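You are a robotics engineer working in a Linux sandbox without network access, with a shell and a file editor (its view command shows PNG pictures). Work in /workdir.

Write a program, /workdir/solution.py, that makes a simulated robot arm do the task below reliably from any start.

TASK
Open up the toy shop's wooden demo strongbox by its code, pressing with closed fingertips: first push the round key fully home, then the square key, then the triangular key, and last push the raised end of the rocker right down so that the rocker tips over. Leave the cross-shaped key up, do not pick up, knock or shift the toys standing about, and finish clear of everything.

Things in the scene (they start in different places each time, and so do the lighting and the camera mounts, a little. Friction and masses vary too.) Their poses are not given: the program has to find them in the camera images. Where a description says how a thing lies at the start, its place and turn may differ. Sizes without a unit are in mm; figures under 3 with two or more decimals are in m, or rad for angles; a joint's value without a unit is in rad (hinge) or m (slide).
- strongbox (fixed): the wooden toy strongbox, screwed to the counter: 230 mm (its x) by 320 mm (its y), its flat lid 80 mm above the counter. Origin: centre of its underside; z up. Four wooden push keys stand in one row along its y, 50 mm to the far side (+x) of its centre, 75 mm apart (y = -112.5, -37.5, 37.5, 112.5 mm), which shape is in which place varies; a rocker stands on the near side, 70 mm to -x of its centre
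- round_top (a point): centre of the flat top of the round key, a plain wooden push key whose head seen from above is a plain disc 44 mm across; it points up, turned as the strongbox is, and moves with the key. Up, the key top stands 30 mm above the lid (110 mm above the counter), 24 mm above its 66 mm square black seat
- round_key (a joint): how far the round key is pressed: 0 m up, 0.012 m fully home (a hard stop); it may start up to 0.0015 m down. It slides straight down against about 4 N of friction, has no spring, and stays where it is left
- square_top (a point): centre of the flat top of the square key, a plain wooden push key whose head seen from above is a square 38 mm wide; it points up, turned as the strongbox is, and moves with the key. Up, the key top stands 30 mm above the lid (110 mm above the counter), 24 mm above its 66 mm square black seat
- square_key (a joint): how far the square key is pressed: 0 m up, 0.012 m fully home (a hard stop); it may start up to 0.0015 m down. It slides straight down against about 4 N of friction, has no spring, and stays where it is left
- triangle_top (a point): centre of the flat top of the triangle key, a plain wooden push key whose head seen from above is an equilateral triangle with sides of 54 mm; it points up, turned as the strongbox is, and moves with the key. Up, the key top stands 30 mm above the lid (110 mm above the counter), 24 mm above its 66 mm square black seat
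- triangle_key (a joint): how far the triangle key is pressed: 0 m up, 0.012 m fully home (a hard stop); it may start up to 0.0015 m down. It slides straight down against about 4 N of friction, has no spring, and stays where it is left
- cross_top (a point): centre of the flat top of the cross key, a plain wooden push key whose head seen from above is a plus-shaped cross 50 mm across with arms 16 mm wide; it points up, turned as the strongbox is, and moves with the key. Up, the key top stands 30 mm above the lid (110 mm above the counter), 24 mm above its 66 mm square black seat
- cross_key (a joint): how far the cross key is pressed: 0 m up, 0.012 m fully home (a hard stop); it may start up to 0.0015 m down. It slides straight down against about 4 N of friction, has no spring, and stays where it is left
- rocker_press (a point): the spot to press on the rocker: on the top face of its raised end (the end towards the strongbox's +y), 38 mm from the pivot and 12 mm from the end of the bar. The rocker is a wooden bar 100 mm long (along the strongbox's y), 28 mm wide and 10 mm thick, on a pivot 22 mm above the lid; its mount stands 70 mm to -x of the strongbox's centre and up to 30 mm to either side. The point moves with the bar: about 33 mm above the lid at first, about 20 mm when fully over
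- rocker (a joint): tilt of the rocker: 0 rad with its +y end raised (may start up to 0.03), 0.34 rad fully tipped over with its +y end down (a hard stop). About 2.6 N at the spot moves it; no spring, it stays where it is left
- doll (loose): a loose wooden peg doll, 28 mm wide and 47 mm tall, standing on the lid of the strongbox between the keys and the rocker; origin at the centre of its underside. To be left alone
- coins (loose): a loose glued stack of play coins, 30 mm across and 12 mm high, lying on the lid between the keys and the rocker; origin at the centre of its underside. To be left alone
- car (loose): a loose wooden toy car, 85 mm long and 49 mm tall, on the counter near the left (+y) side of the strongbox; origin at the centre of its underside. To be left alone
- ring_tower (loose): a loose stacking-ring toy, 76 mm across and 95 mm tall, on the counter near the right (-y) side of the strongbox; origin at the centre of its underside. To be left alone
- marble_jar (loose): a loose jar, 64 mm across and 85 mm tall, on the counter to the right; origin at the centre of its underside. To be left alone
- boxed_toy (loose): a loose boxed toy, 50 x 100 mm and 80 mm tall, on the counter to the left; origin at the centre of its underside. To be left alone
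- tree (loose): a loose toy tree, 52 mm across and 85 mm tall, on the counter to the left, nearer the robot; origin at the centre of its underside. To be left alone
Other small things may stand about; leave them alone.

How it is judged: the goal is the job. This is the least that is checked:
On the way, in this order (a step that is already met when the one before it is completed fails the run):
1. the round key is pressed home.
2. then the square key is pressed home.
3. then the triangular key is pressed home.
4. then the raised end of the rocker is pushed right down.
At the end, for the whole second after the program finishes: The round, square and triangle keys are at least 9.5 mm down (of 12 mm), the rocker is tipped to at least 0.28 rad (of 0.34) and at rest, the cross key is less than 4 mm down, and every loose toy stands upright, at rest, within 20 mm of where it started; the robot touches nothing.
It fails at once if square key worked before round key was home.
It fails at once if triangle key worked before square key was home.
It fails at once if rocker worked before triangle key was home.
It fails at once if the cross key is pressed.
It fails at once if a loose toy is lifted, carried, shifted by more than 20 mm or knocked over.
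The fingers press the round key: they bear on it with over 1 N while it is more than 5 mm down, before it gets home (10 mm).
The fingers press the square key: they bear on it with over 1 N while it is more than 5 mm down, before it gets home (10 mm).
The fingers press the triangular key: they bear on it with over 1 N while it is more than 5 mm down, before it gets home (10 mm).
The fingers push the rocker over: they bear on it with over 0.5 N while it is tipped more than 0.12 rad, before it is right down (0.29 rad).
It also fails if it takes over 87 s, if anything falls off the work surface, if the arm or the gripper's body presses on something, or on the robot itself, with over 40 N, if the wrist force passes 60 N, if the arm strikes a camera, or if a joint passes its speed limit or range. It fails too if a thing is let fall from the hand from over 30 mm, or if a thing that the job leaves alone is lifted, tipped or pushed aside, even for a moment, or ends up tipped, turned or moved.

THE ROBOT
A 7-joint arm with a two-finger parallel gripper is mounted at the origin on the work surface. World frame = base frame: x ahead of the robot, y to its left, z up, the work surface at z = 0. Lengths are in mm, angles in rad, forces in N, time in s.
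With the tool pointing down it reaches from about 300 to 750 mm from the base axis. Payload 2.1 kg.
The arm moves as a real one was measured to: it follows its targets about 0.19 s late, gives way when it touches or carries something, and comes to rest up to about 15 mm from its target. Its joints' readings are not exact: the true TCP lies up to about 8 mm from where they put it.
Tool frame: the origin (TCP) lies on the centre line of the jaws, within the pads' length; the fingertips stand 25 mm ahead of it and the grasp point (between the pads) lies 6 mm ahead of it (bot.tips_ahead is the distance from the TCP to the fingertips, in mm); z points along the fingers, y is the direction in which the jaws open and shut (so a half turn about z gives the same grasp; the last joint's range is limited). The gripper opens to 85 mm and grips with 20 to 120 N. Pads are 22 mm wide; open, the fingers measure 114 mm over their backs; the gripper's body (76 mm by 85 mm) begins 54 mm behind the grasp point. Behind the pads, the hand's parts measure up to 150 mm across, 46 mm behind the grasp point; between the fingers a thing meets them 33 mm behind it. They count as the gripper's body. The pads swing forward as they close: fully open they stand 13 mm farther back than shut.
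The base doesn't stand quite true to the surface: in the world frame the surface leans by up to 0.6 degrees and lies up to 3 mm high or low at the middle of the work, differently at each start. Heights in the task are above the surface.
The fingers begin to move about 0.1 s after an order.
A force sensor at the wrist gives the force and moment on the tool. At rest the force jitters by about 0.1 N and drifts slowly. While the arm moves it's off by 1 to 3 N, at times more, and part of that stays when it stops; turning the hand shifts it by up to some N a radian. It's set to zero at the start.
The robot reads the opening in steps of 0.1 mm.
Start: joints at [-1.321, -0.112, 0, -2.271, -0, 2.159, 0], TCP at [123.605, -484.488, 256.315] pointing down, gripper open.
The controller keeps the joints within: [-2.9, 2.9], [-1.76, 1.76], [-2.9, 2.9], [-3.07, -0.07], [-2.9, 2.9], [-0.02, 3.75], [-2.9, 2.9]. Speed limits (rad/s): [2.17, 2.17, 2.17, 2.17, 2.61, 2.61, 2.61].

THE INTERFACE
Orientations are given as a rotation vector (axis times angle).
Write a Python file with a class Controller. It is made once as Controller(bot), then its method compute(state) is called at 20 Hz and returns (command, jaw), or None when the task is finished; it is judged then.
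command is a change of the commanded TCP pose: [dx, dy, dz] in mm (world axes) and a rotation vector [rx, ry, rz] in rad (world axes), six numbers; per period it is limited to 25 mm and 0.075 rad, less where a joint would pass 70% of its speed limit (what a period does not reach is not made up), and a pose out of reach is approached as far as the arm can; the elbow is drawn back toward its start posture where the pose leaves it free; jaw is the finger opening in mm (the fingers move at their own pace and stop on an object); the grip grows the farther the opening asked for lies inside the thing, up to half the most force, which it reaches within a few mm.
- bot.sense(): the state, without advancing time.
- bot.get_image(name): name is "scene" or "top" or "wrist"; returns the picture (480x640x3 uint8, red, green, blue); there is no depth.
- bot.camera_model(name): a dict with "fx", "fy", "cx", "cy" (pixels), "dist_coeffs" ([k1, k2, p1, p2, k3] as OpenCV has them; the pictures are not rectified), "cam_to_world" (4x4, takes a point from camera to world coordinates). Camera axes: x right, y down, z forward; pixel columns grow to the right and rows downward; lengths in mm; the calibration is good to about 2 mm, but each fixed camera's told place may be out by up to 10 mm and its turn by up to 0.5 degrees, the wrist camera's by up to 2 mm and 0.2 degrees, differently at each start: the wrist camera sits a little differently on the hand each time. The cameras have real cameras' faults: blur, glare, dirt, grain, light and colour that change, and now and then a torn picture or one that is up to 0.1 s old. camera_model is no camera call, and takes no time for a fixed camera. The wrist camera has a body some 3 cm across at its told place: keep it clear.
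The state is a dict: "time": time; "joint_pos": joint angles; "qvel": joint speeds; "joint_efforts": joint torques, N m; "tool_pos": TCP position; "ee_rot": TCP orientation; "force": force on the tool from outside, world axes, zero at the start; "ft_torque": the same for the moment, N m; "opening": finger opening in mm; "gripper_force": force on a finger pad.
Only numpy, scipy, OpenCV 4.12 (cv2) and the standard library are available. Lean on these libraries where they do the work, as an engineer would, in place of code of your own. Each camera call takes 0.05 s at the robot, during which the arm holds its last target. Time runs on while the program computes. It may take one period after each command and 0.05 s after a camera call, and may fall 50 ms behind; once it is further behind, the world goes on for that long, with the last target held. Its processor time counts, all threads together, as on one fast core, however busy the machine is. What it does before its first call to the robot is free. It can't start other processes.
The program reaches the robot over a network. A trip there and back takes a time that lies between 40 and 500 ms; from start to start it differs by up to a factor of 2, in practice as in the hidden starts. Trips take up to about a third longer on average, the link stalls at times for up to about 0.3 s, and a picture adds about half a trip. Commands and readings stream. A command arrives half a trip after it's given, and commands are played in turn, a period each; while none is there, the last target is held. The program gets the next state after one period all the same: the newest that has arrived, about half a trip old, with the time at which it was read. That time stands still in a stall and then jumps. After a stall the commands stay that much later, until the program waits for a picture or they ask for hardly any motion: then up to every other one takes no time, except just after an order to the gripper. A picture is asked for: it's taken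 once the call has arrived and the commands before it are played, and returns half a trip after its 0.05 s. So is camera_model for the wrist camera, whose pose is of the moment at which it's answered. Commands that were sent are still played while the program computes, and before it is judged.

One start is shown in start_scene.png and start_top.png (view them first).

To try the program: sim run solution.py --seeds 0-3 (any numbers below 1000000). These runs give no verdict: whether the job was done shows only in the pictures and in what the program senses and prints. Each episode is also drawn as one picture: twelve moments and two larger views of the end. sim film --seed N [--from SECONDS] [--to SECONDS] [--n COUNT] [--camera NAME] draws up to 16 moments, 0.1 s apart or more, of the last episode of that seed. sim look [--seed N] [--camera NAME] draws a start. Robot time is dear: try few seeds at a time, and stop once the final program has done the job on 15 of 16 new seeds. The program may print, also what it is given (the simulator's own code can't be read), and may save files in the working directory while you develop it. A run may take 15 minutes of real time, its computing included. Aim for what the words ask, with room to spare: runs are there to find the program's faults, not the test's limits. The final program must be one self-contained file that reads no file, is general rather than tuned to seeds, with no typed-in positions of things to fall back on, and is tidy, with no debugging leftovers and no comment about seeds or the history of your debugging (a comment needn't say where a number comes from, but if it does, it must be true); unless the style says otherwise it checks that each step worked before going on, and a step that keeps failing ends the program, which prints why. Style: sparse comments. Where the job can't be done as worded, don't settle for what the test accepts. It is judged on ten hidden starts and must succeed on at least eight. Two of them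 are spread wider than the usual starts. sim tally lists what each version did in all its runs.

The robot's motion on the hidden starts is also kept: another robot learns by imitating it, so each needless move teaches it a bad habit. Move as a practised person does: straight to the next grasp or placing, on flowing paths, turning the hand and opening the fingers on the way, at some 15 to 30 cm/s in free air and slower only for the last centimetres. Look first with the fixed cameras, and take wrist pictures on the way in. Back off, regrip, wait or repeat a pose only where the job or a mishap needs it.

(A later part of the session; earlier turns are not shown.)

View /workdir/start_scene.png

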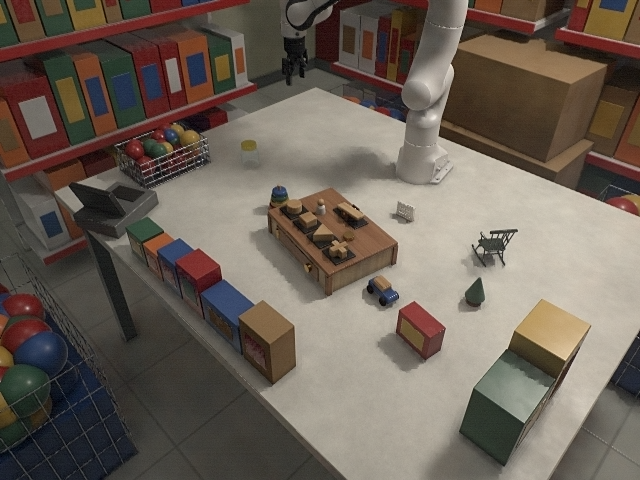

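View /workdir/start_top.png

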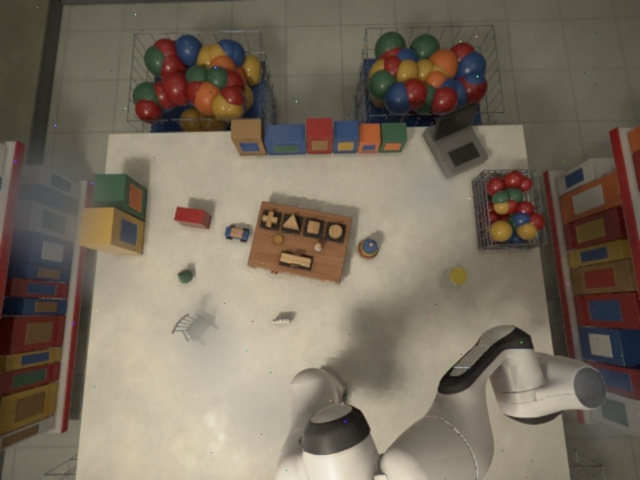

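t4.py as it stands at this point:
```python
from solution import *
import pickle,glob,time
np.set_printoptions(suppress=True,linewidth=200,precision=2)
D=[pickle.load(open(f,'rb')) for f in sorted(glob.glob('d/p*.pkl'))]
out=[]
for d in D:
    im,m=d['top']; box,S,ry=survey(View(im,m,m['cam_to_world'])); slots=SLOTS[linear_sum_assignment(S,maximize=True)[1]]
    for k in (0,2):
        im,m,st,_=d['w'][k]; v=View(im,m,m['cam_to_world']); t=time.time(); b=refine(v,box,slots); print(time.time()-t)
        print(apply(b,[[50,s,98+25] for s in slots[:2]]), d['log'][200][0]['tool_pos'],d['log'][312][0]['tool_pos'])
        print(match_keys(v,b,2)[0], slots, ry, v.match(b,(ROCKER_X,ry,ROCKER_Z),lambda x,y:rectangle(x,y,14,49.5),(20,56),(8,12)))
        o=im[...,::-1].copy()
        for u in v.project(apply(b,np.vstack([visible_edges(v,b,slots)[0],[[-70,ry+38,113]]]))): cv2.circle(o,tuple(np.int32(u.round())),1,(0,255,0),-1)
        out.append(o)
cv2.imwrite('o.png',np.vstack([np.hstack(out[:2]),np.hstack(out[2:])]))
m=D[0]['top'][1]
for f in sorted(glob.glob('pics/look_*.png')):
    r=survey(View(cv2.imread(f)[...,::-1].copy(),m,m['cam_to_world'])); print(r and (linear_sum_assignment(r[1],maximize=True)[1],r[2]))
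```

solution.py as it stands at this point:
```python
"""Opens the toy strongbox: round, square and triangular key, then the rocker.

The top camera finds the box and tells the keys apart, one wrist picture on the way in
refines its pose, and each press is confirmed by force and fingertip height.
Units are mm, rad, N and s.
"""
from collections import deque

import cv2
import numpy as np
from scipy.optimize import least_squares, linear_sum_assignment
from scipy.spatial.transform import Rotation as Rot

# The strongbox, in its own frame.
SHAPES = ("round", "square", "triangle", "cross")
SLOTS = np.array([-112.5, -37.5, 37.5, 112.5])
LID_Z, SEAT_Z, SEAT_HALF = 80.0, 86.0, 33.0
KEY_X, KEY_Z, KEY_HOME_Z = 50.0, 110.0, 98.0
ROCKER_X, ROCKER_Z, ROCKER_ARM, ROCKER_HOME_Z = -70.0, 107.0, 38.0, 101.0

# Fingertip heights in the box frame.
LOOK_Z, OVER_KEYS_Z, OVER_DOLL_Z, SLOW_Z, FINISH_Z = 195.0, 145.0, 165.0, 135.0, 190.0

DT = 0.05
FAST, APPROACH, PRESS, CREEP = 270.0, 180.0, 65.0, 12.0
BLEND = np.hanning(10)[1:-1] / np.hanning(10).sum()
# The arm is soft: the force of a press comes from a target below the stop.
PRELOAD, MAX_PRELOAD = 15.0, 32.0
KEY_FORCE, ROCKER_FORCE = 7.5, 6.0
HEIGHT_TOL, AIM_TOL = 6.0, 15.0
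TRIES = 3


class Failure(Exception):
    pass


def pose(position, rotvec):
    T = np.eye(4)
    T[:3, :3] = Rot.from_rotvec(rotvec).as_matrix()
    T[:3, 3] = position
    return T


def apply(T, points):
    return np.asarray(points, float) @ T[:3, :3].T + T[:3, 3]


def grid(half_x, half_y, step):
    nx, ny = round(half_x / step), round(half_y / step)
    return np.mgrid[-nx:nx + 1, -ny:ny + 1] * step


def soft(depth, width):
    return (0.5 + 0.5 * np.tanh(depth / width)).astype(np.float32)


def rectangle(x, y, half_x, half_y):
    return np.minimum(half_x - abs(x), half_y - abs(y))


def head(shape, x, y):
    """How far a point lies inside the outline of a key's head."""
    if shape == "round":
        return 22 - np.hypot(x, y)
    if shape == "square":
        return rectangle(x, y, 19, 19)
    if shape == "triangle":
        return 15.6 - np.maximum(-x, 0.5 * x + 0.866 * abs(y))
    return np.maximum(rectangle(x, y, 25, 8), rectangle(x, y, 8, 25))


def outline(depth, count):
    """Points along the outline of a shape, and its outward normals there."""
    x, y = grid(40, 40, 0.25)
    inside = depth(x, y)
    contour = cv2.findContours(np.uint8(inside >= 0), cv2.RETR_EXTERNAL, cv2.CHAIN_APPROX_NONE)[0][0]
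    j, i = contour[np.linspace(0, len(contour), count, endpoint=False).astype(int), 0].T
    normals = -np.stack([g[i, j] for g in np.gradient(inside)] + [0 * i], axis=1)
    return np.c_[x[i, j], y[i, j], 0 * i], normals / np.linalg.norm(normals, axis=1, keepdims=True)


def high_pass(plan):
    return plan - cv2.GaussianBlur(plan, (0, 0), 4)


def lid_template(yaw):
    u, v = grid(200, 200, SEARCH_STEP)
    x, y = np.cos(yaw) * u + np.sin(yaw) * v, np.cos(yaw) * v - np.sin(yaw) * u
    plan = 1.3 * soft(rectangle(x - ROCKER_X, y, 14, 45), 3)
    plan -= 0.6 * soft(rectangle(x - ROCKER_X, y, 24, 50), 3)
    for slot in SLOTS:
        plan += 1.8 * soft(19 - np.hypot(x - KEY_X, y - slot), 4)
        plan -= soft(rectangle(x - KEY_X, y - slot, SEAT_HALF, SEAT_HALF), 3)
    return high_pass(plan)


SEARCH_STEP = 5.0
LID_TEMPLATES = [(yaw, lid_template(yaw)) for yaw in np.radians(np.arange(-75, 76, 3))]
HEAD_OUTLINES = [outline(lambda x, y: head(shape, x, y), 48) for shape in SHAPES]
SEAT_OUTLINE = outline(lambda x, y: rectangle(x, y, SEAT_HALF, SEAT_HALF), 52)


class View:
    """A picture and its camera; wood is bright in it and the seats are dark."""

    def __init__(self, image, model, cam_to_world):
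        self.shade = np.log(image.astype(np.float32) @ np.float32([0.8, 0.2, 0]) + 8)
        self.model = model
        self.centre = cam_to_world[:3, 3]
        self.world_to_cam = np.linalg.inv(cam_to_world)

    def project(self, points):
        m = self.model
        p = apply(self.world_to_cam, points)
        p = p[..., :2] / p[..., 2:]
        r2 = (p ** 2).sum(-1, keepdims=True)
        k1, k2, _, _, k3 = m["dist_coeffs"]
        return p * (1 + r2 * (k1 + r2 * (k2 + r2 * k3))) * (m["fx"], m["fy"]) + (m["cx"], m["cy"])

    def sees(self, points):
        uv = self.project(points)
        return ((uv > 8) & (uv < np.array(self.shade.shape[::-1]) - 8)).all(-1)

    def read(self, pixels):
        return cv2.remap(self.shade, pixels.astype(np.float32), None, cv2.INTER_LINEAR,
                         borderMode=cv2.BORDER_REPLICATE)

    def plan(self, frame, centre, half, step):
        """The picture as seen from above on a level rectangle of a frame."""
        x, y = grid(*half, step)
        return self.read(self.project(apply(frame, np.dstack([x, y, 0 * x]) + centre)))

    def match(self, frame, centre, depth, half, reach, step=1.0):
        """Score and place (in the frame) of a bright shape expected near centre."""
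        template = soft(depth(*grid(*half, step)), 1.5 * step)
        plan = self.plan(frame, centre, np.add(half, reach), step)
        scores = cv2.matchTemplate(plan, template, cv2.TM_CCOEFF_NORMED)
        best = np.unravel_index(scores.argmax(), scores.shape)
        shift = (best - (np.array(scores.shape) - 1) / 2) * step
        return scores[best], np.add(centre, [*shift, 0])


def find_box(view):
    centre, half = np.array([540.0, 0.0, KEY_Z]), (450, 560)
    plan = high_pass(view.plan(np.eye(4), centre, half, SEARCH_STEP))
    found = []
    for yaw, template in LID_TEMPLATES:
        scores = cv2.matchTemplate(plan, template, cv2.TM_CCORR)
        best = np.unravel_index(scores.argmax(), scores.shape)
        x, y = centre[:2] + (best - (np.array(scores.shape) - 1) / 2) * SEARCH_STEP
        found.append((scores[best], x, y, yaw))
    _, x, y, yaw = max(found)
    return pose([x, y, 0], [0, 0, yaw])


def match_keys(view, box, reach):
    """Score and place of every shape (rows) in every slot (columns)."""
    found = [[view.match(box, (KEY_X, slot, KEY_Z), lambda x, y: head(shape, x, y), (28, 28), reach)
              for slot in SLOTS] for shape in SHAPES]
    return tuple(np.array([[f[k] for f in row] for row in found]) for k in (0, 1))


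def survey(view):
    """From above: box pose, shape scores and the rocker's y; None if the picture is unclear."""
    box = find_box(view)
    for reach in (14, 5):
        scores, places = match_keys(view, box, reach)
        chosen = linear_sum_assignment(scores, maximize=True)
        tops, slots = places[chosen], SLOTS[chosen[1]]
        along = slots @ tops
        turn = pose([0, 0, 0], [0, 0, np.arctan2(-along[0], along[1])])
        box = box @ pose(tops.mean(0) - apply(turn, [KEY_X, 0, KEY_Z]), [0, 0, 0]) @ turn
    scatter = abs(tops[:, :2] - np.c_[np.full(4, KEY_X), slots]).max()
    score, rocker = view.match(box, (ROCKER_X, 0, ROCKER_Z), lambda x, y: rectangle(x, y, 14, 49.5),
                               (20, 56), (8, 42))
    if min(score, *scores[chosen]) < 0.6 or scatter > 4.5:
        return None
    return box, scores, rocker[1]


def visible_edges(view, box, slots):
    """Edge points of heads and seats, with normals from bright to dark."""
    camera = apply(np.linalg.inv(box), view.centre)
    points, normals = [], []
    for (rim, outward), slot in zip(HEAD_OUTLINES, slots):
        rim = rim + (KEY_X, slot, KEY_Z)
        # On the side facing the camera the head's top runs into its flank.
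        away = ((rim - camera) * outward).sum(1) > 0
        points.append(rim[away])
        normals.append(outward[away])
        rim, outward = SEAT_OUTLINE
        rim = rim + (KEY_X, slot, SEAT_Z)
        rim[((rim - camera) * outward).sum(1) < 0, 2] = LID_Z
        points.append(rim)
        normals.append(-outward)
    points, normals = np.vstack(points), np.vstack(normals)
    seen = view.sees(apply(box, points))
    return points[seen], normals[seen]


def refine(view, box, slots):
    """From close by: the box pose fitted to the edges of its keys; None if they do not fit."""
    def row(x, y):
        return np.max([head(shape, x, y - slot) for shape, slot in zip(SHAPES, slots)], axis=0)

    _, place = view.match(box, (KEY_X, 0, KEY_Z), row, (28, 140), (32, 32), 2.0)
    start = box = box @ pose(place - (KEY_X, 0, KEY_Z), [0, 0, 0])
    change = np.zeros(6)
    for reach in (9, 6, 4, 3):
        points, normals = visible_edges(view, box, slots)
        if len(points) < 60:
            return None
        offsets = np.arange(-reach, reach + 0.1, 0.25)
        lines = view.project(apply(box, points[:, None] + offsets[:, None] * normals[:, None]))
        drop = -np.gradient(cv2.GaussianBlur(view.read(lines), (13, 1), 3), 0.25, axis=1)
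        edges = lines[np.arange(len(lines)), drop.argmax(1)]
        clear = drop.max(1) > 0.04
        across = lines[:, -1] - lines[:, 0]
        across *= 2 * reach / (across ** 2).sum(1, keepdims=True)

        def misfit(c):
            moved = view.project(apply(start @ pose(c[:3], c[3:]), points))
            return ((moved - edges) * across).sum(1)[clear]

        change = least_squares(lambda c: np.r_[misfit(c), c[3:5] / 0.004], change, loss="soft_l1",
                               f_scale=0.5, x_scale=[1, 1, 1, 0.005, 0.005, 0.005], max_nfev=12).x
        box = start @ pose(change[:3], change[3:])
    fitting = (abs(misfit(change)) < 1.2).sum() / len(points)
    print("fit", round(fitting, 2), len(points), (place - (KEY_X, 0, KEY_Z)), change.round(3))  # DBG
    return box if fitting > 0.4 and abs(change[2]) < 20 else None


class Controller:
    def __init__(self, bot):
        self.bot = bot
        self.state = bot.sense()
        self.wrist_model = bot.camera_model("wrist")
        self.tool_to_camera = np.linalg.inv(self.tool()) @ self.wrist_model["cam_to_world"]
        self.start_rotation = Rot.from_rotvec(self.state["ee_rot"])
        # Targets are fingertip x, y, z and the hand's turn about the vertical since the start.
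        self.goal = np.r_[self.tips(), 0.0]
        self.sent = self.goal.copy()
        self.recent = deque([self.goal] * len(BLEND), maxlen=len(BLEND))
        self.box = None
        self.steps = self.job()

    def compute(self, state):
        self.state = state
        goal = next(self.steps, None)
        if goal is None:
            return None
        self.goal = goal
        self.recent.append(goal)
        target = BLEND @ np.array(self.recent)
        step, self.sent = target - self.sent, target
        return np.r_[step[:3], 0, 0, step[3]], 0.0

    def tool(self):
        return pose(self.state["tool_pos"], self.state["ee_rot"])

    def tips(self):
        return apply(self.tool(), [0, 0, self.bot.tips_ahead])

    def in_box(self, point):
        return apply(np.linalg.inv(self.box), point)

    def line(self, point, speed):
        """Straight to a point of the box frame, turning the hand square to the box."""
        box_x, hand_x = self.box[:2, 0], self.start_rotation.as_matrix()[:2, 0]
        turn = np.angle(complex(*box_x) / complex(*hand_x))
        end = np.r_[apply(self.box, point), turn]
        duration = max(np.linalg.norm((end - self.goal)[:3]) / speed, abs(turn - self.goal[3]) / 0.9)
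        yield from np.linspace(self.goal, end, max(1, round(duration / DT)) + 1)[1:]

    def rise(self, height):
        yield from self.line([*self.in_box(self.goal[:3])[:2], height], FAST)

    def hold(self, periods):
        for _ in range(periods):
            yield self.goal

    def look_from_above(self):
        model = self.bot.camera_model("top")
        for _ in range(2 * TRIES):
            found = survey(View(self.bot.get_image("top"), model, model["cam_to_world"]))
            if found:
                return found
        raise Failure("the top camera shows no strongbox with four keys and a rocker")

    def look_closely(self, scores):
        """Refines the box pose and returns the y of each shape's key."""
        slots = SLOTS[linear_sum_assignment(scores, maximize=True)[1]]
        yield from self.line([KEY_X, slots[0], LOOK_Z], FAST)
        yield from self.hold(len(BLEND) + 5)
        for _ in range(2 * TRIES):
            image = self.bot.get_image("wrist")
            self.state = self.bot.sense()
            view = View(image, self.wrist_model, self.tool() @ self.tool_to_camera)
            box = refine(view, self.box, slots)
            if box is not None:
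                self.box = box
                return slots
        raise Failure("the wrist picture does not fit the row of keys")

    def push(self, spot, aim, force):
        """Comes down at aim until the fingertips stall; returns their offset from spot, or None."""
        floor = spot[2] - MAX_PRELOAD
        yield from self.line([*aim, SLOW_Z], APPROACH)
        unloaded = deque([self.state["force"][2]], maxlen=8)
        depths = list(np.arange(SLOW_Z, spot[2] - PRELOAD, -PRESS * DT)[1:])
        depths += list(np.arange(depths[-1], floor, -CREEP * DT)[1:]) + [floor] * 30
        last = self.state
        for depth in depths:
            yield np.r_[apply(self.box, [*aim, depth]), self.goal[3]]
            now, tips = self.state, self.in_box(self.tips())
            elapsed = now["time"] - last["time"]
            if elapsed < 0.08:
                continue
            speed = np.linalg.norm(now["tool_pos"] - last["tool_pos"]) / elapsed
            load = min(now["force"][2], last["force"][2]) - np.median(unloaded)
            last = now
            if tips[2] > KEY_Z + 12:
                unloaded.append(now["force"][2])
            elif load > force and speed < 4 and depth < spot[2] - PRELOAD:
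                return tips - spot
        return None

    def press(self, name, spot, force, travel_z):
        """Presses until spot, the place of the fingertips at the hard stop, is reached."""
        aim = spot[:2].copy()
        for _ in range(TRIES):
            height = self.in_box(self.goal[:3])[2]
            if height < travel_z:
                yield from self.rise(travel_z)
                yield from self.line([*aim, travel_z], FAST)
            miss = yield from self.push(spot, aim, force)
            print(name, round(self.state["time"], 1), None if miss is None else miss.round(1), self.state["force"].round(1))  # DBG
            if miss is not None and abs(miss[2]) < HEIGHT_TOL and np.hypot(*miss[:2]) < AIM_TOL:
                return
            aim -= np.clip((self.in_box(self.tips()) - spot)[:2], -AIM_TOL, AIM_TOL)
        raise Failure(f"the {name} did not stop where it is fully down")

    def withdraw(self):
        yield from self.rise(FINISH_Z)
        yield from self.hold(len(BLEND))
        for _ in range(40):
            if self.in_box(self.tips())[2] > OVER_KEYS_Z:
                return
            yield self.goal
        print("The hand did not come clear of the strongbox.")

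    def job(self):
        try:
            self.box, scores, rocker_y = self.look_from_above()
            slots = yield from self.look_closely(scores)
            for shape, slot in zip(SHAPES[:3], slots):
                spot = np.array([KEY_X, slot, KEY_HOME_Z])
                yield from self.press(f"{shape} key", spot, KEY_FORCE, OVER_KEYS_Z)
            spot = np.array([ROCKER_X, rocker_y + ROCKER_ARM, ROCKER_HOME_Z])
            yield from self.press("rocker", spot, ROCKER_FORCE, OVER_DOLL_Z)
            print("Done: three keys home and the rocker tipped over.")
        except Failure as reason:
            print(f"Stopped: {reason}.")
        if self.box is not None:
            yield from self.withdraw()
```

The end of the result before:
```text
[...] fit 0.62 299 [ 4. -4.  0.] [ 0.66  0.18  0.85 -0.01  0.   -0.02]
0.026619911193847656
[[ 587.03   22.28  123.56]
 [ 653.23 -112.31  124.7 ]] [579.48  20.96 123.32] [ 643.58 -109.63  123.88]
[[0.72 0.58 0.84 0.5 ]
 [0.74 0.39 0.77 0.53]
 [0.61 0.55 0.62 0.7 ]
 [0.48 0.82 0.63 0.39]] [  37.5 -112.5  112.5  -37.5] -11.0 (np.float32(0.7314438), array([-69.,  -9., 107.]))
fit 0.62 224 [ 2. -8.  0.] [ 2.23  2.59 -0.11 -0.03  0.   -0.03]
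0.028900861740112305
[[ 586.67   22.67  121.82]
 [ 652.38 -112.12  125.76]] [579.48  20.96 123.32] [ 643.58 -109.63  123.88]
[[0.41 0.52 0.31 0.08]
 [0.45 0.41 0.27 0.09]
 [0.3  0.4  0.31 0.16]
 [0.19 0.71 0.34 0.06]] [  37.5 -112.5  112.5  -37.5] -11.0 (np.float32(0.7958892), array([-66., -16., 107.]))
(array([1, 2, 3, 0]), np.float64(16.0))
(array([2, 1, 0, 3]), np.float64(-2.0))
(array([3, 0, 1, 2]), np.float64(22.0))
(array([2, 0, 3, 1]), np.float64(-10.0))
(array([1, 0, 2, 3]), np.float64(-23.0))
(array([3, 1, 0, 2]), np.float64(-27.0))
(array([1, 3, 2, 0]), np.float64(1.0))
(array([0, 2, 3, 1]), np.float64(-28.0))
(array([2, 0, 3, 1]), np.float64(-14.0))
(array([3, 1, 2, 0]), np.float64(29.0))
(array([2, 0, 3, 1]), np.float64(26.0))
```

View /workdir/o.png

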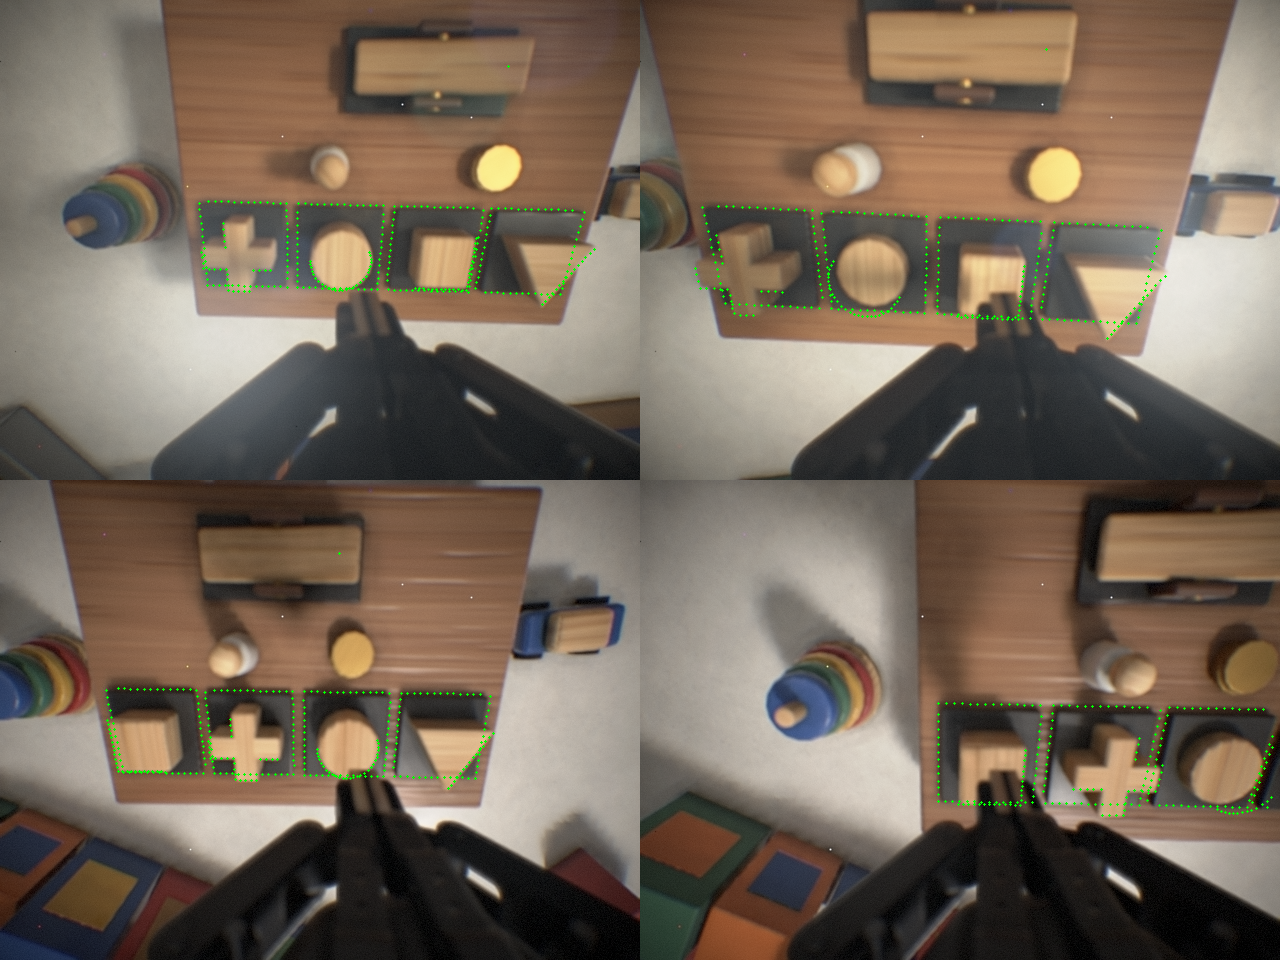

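```bash
cd /workdir; python3 - <<'E'
s=open('solution.py').read()
s=s.replace('''        drop = -np.gradient(cv2.GaussianBlur(view.read(lines), (13, 1), 3), 0.25, axis=1)
''','''        light = cv2.GaussianBlur(np.exp(view.read(lines)), (13, 1), 3)
        drop = -np.gradient(light, 0.25, axis=1) / light.mean(1, keepdims=True)
''')
open('solution.py','w').write(s)
E
python3 t4.py | grep -A3 fit
cat > tail.txt <<'E'

import pickle as _p, time as _t
_C=Controller
class _Bot:
    def __init__(s,b,D): s.b=b;s.D=D;s.tips_ahead=b.tips_ahead
    def sense(s): return s.b.sense()
    def camera_model(s,n):
        m=s.b.camera_model(n); s.D[n+'_m']=m; return m
    def get_image(s,n):
        im=s.b.get_image(n); s.D[n].append((im,s.b.sense())); return im
class Controller(_C):
    def __init__(s,bot):
        s.D={'top':[],'wrist':[],'log':[]}; super().__init__(_Bot(bot,s.D))
    def compute(s,st):
        r=super().compute(st); s.D['log'].append((st,s.sent.copy()))
        if r is None:
            s.D['box']=s.box; s.D['he']=s.tool_to_camera
            _p.dump(s.D,open(f'/workdir/d/r{_t.time():.3f}.pkl','wb'))
        return r
E
cat solution.py tail.txt > logged.py; sim run logged.py --seeds 0-3
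```

```text
fit 0.64 301 [  0. -10.   0.] [ 4.1   1.99 -2.74  0.   -0.02 -0.02]
0.031119346618652344
[[582.35 -65.1  120.98]
 [598.37   8.17 121.25]] [582.06 -57.5  123.95] [591.82  15.   124.52]
--
fit 0.59 298 [-6. -6.  0.] [ 6.23 -0.08 -0.29  0.01  0.   -0.02]
0.035003662109375
[[580.97 -63.4  122.41]
 [596.95   9.87 122.98]] [582.06 -57.5  123.95] [591.82  15.   124.52]
--
fit 0.62 299 [ 4. -4.  0.] [-0.11  0.03  1.07 -0.01 -0.   -0.02]
0.027359485626220703
[[ 586.13   21.8   123.84]
 [ 653.06 -112.43  124.81]] [579.48  20.96 123.32] [ 643.58 -109.63  123.88]
--
fit 0.62 226 [ 2. -8.  0.] [ 2.15  1.97 -0.24 -0.03 -0.   -0.03]
0.027631759643554688
[[ 586.55   22.51  121.55]
 [ 651.7  -112.52  126.39]] [579.48  20.96 123.32] [ 643.58 -109.63  123.88]
seed 0: ran (18.4 s, 0.16 s of it while the program computed)
  peaks (forces smoothed over 0.04 s; joint_speed as a share of its limit): {'wrist_N': 21.12, 'joint_speed': 0.3}
  printed:
    fit 0.76 315 [  4. -10.   0.] [ 3.653e+00  2.700e-01  3.333e+00 -3.000e-03 -1.000e-02 -2.000e-02]
    round key 7.2 [-2.7  2.8 -0.1] [-10.2   0.8  12.8]
    square key 9.6 [-6.5 -4.   0.7] [-12.8  -0.6  11.4]
    triangle key 12.3 [-1.4 -3.8 -0.4] [-9.9 -0.1  9.9]
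    rocker 15.1 [-1.5  0.8  2. ] [-11.4   0.9  14.9]
    Done: three keys home and the rocker tipped over.
seed 1: ran (18.13 s, 0.22 s of it while the program computed)
  peaks (forces smoothed over 0.04 s; joint_speed as a share of its limit): {'wrist_N': 24.92, 'joint_speed': 0.26}
  printed:
    fit 0.71 313 [ 16. -24.   0.] [ 4.444  0.649 -1.358 -0.008 -0.006 -0.028]
    round key 7.3 [-8.1  2.2  1.2] [-7.7  5.5 15.4]
    square key 9.9 [-6.6 -2.8  2.5] [-7.3  4.  14.8]
    triangle key 12.3 [-1.3 -5.   1.8] [-3.2  3.8 12.1]
    rocker 15.0 [-1.1 -1.3  5.7] [-5.7  3.2 18.4]
    Done: three keys home and the rocker tipped over.
seed 2: ran (16.51 s, 0.28 s of it while the program computed)
  peaks (forces smoothed over 0.04 s; joint_speed as a share of its limit): {'wrist_N': 22.27, 'joint_speed': 0.42}
  printed:
    fit 0.67 301 [  0. -12.   0.] [ 5.271e+00  7.180e-01 -2.335e+00  4.000e-03 -8.000e-03 -3.200e-02]
    round key 6.6 [-2.2  2.4  2.7] [-5.3  2.4 13.8]
    square key 8.8 [-4.8 -3.2  3.1] [-7.3  0.9 14.4]
    triangle key 11.0 [-7.4 -4.6  3.4] [-8.1  0.9 12.5]
    rocker 13.6 [-1.2 -0.4  5. ] [-6.7  1.9 16.8]
    Done: three keys home and the rocker tipped over.
seed 3: ran (19.09 s, 0.21 s of it while the program computed)
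  peaks (forces smoothed over 0.04 s; joint_speed as a share of its limit): {'wrist_N': 22.15, 'joint_speed': 0.25}
  printed:
    fit 0.69 299 [ 6. -6.  0.] [-1.614e+00 -1.560e-01  1.115e+00 -1.300e-02 -1.000e-03 -2.400e-02]
    round key 7.2 [-0.4  3.2 -0.5] [-7.1 -0.2 12.8]
    square key 9.9 [-8.9  2.  -1.7] [-8.2 -0.3  9.5]
    triangle key 12.9 [-1.  -0.1  0.3] [-6.9 -1.  11.9]
    rocker 15.8 [-2.6 -0.2 -0.8] [-8.2  0.2 14.2]
    Done: three keys home and the rocker tipped over.
seed 0 drawn, picture: /workdir/pics/film_8_0.png
seed 1 drawn, picture: /workdir/pics/film_8_1.png
seed 2 drawn, picture: /workdir/pics/film_8_2.png
seed 3 drawn, picture: /workdir/pics/film_8_3.png
4 run
```

```bash
cd /workdir; cat > t5.py <<'E'
from solution import *
import pickle,glob,sys
np.set_printoptions(suppress=True,linewidth=200,precision=1)
d=pickle.load(open(sorted(glob.glob('d/r*.pkl'))[int(sys.argv[1])],'rb'))
B=np.linalg.inv(d['box'])
for i,(st,s) in enumerate(d['log']):
    if i%2==0 and i>50: print(i,round(st['time'],2),apply(B,s[:3]),apply(B,apply(pose(st['tool_pos'],st['ee_rot']),[0,0,25])),st['force'])
print([(w[1]['time'],w[1]['qvel']*100,apply(B,w[1]['tool_pos'])) for w in d['wrist']])
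E
python3 t5.py 1
```

View /workdir/pics/film_8_1.png

```text
52 3.65 [   8.7 -113.   197.2] [-153.4 -256.8  208.8] [ 1.4  3.9 -1. ]
54 3.79 [ 24.3 -98.3 196.1] [-127.4 -230.4  207.8] [2.1 4.2 0.1]
56 3.88 [ 31.9 -91.1 195.6] [-111.4 -214.4  207.3] [ 1.2  4.4 -0.8]
58 3.98 [ 33.3 -89.8 195.5] [ -92.  -194.5  206.5] [ 0.6  4.7 -1.2]
60 4.09 [ 33.3 -89.8 195.5] [ -70.  -172.2  205.6] [ 1.6  4.7 -0.4]
62 4.19 [ 33.3 -89.8 195.5] [ -51.4 -154.2  204.7] [ 1.   4.4 -0.2]
64 4.27 [ 33.3 -89.8 195.5] [ -37.3 -140.9  204. ] [1.9 4.9 0.1]
66 5.23 [ 33.6 -90.2 194.2] [ 31.1 -86.8 192.7] [1.1 6.1 0.4]
68 5.32 [ 35.5 -92.8 187.5] [ 31.1 -86.7 192.7] [1.1 5.9 0.5]
70 5.42 [ 39.3 -98.  173.7] [ 31.1 -86.8 192.7] [1.1 5.9 0.3]
72 5.51 [  44.  -104.3  156.7] [ 31.1 -86.8 192.7] [1.1 5.9 0.4]
74 5.61 [  47.8 -109.5  141.6] [ 31.1 -86.9 192.7] [1.  5.9 0.4]
76 5.76 [  49.7 -112.   130.9] [ 31.1 -86.9 192.7] [1.  6.  0.4]
78 5.87 [  50.  -112.5  123.6] [ 31.1 -87.1 192.7] [1.1 5.8 0.4]
80 5.97 [  50.  -112.5  117.1] [ 31.  -87.4 192.5] [0.6 6.  0.5]
82 6.07 [  50.  -112.5  110.6] [ 30.5 -88.7 190.7] [1.3 6.  1.3]
84 6.17 [  50.  -112.5  104.1] [ 30.1 -92.2 184.6] [0.6 6.  1.1]
86 6.21 [  50.  -112.5   97.6] [ 30.9 -94.4 180.5] [0.4 6.5 1.4]
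88 6.27 [  50.  -112.5   91.5] [ 32.4 -98.1 173. ] [0.7 6.1 1.3]
90 6.37 [  50.  -112.5   87.1] [  35.3 -104.6  157.2] [ 0.9  5.7 -0.4]
92 6.42 [  50.  -112.5   84.8] [  36.5 -107.4  148.9] [1.3 5.8 0.1]
94 6.52 [  50.  -112.5   83.6] [  38.5 -110.9  134.1] [ 1.3  5.  -0.5]
96 6.76 [  50.  -112.5   82.4] [  41.3 -110.6  113.6] [1.2 5.4 0.1]
98 6.86 [  50.  -112.5   81.2] [  41.7 -110.3  109.2] [-0.5  6.2  3.6]
100 6.96 [  50.  -112.5   80. ] [  41.7 -110.2  106.7] [-1.4  5.9  4.4]
102 7.07 [  50.  -112.5   78.8] [  41.7 -110.2  103. ] [-1.5  5.1  4.4]
104 7.17 [  50.  -112.5   77.6] [  41.8 -110.3   99. ] [-8.8  5.5 26. ]
106 7.23 [  50.  -112.5   76.4] [  41.9 -110.2   99.3] [-7.5  4.1 13.6]
108 7.33 [  50.  -112.5   77.3] [  41.9 -110.3   99.2] [-7.8  5.2 15.5]
110 7.47 [  50.  -112.5   87.6] [  41.9 -110.3   99.2] [-8.   5.5 16.3]
112 7.57 [  50.  -112.1  109.6] [  41.9 -110.3   99.2] [-8.3  5.7 16.7]
114 7.67 [  50.  -106.7  131.9] [  41.9 -110.3   99.2] [-8.1  5.7 17.4]
116 7.77 [ 50.  -90.1 143. ] [  41.9 -110.3   99.2] [-8.2  6.  18.1]
118 7.87 [ 50.  -64.8 145. ] [  41.9 -110.4   99.1] [-8.3  6.2 18.8]
120 7.97 [ 50.  -37.5 145. ] [  41.9 -110.4   99.1] [-8.1  6.2 19.2]
122 8.07 [ 50.  -10.2 145. ] [  41.9 -110.4   99.2] [-7.8  6.5 16.5]
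124 8.15 [ 50.   15.1 143.7] [  42.  -110.4   99.5] [-5.9  6.5  9.7]
126 8.25 [ 50.   31.7 138.6] [  43.2 -110.7  100.6] [ 0.1  6.  -1.1]
128 8.36 [ 50.   37.1 130.8] [  48.5 -111.3  108.1] [ 0.9  4.6 -1.3]
130 8.46 [ 50.   37.5 123.6] [  52.4 -106.2  121. ] [ 1.7  4.1 -0.1]
132 8.53 [ 50.   37.5 117.1] [ 54.5 -95.4 130.3] [1.1 3.9 0.7]
134 8.6 [ 50.   37.5 110.6] [ 55.3 -80.1 136.2] [1.1 5.3 0.6]
136 8.7 [ 50.   37.5 104.1] [ 55.1 -50.4 140.3] [1.4 5.2 0.2]
138 8.85 [50.  37.5 97.6] [ 51.8  -5.5 141.1] [1.  6.6 0.2]
140 8.95 [50.  37.5 91.5] [ 49.   15.4 141.2] [ 0.5  6.8 -0.1]
142 9.05 [50.  37.5 87.1] [ 46.   29.6 139.3] [1.4 6.8 0.4]
144 9.17 [50.  37.5 84.8] [ 42.6  37.4 133.4] [0.7 6.5 0.3]
146 9.27 [50.  37.5 83.6] [ 41.8  38.  126.7] [ 0.8  6.5 -0.2]
148 9.37 [50.  37.5 82.4] [ 42.4  36.2 119.5] [1.1 5.4 0.1]
150 9.47 [50.  37.5 81.2] [ 43.2  34.6 112.3] [0.1 6.1 3.4]
152 9.53 [50.  37.5 80. ] [ 43.2  34.8 108.8] [-0.4  4.6  3.8]
154 9.63 [50.  37.5 78.8] [ 43.2  34.8 105. ] [-1.1  4.8  4.3]
156 9.77 [50.  37.5 77.6] [ 43.3  34.7 100.3] [-7.2  3.3 23. ]
158 9.87 [50.  37.5 76.7] [ 43.4  34.7 100.5] [-7.3  4.  14.8]
160 9.93 [50.  37.5 81.4] [ 43.3  34.8 100.4] [-7.4  3.1 15.2]
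162 10.03 [50.  37.5 98. ] [ 43.3  34.8 100.4] [-7.5  3.4 16. ]
164 10.12 [ 50.   35.7 121.9] [ 43.3  34.8 100.4] [-7.6  3.5 16.7]
166 10.22 [ 50.   25.9 139. ] [ 43.3  34.7 100.4] [-7.6  3.4 17.1]
168 10.33 [ 50.    5.9 144.6] [ 43.3  34.7 100.4] [-7.7  3.5 17.8]
170 10.43 [ 50.  -17.  143.7] [ 43.3  34.7 100.3] [-7.8  3.5 18.6]
172 10.56 [ 50.  -32.1 138.6] [ 43.3  34.7 100.3] [-7.9  3.7 19. ]
174 10.66 [ 50.  -37.2 130.8] [ 43.3  34.8 100.4] [-7.5  3.9 16.6]
176 10.77 [ 50.  -37.5 123.6] [ 43.5  34.8 100.8] [-5.5  4.4  7.2]
178 10.87 [ 50.  -37.5 117.1] [ 45.4  34.4 102.5] [ 0.3  6.2 -1.2]
180 10.93 [ 50.  -37.5 110.6] [ 48.6  33.1 107. ] [ 1.1  6.6 -1. ]
182 11.03 [ 50.  -37.5 104.1] [ 52.5  26.8 118.9] [0.8 7.  0.3]
184 11.14 [ 50.  -37.5  97.6] [ 55.3  11.7 132. ] [0.7 7.1 0.4]
186 11.24 [ 50.  -37.5  91.5] [ 57.8  -9.3 139. ] [1.2 6.6 1.4]
188 11.36 [ 50.  -37.5  87.1] [ 58.1 -32.7 138.2] [2.4 4.7 0.4]
190 11.45 [ 50.  -37.5  84.8] [ 54.2 -43.  133.8] [1.5 3.8 0.1]
192 11.53 [ 50.  -37.5  83.6] [ 51.5 -45.2 129.3] [ 1.4  4.3 -0.1]
194 11.62 [ 50.  -37.5  82.4] [ 49.7 -44.3 122.8] [ 1.   5.4 -0.1]
196 11.73 [ 50.  -37.5  81.2] [ 48.9 -43.1 115.4] [ 1.3  5.6 -0.1]
198 11.83 [ 50.  -37.5  80. ] [ 48.8 -42.6 109. ] [-0.1  4.3  4.1]
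200 11.94 [ 50.  -37.5  78.8] [ 48.7 -42.5 104.7] [0.2 3.9 4.2]
202 12.03 [ 50.  -37.5  77.6] [ 48.6 -42.4 101.4] [0.4 3.9 4.3]
204 12.12 [ 50.  -37.5  76.4] [ 48.7 -42.5  99.8] [-4.   4.  10.7]
206 12.26 [ 50.  -37.5  75.5] [ 48.7 -42.5  99.8] [-3.2  3.8 12.1]
208 12.36 [ 50.  -37.5  79.8] [ 48.7 -42.4  99.8] [-3.1  3.9 12.3]
210 12.44 [ 50.  -37.5  95.2] [ 48.7 -42.5  99.8] [-3.1  3.7 12.4]
212 12.54 [ 50.  -37.5 119.3] [ 48.6 -42.5  99.8] [-3.1  3.8 12.6]
214 12.67 [ 48.6 -36.2 143.5] [ 48.7 -42.5  99.8] [-3.6  3.7 13.9]
216 12.77 [ 40.7 -29.4 159.4] [ 48.7 -42.5  99.7] [-3.9  3.6 14.8]
218 12.86 [ 24.7 -15.5 164.7] [ 48.7 -42.5  99.7] [-4.3  3.7 15.6]
220 12.96 [  5.    1.7 165. ] [ 48.7 -42.5  99.7] [-4.4  3.6 16.3]
222 13.03 [-15.   19.1 165. ] [ 48.7 -42.5  99.7] [-4.5  3.7 16.3]
224 13.12 [-35.   36.5 165. ] [ 48.7 -42.5  99.9] [-3.8  4.1 11.7]
226 13.26 [-53.6  52.7 163.6] [ 49.3 -42.2 101. ] [ 1.   5.9 -1.1]
228 13.36 [-65.7  63.3 155.9] [ 51.2 -41.6 107.9] [ 1.4  5.6 -1.8]
230 13.39 [-69.7  66.8 142.6] [ 51.6 -41.3 112.4] [ 1.1  6.  -1.8]
232 13.48 [-70.   67.  131.1] [ 51.8 -39.3 128.8] [ 1.7  4.8 -0. ]
234 13.58 [-70.   67.  123.6] [ 48.4 -32.5 147.2] [1.8 4.5 1.2]
236 13.73 [-70.   67.  117.1] [ 30.6  -9.2 160.9] [2.3 5.3 1.1]
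238 13.83 [-70.   67.  110.6] [  9.5  11.2 161.1] [ 2.1  5.5 -0.5]
240 13.93 [-70.   67.  104.1] [-13.7  31.4 159.5] [ 1.   6.3 -0. ]
242 14.03 [-70.   67.   97.6] [-34.7  49.3 157.8] [0.5 6.3 0.3]
244 14.13 [-70.   67.   91.5] [-51.3  62.1 153.9] [0.2 6.9 0.7]
246 14.22 [-70.   67.   87.1] [-61.2  67.3 146.5] [-0.1  6.8  1.4]
248 14.32 [-70.   67.   84.8] [-67.3  67.  136.6] [ 0.4  6.  -0. ]
250 14.46 [-70.   67.   83.6] [-70.9  64.9 126. ] [ 0.6  6.3 -0.6]
252 14.56 [-70.   67.   82.4] [-71.3  64.1 119.8] [ 1.   6.3 -0.2]
254 14.62 [-70.   67.   81.2] [-71.   64.  116.1] [-2.1  8.2  5.8]
256 14.72 [-70.  67.  80.] [-71.1  64.9 112.9] [-1.2  6.   5.5]
258 14.87 [-70.   67.   78.8] [-71.1  65.5 108.6] [-2.3  5.6  8.6]
260 14.95 [-70.   67.   77.6] [-71.   65.6 106.6] [-8.1  3.7 22.5]
262 15.05 [-70.   67.   78.5] [-71.1  65.6 106.7] [-6.1  4.5 18.2]
264 15.15 [-70.  67.  89.] [-71.1  65.6 106.7] [-6.1  3.9 18.1]
266 15.25 [-70.   67.  111.6] [-71.1  65.6 106.7] [-6.1  4.  18.4]
268 15.35 [-70.   67.  139.9] [-71.1  65.6 106.7] [-6.4  3.7 19.7]
270 15.45 [-70.   67.  166.5] [-71.1  65.6 106.7] [-6.8  3.4 20.8]
272 15.53 [-70.   67.  183.9] [-71.   65.6 106.6] [-7.1  3.4 21.5]
274 15.62 [-70.   67.  189.6] [-71.   65.6 106.6] [-7.5  3.2 22.5]
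276 15.72 [-70.  67. 190.] [-71.   65.6 106.6] [-7.7  3.  23.3]
278 15.82 [-70.  67. 190.] [-71.   65.6 106.6] [-7.6  3.2 21.5]
280 15.92 [-70.  67. 190.] [-70.8  65.7 107.1] [-6.1  4.  11.4]
282 15.98 [-70.  67. 190.] [-70.9  65.7 107.6] [ 0.3  5.9 -0.1]
284 16.08 [-70.  67. 190.] [-69.6  65.  112.1] [ 0.5  5.1 -2.5]
286 16.27 [-70.  67. 190.] [-64.6  63.6 147. ] [ 1.6  6.9 -0.5]
[(5.1417, array([ 2.1, -0.1, -1.4,  0.4,  0.1,  0.2, -0.1]), array([ 30.8, -87.8, 217.7]))]
```

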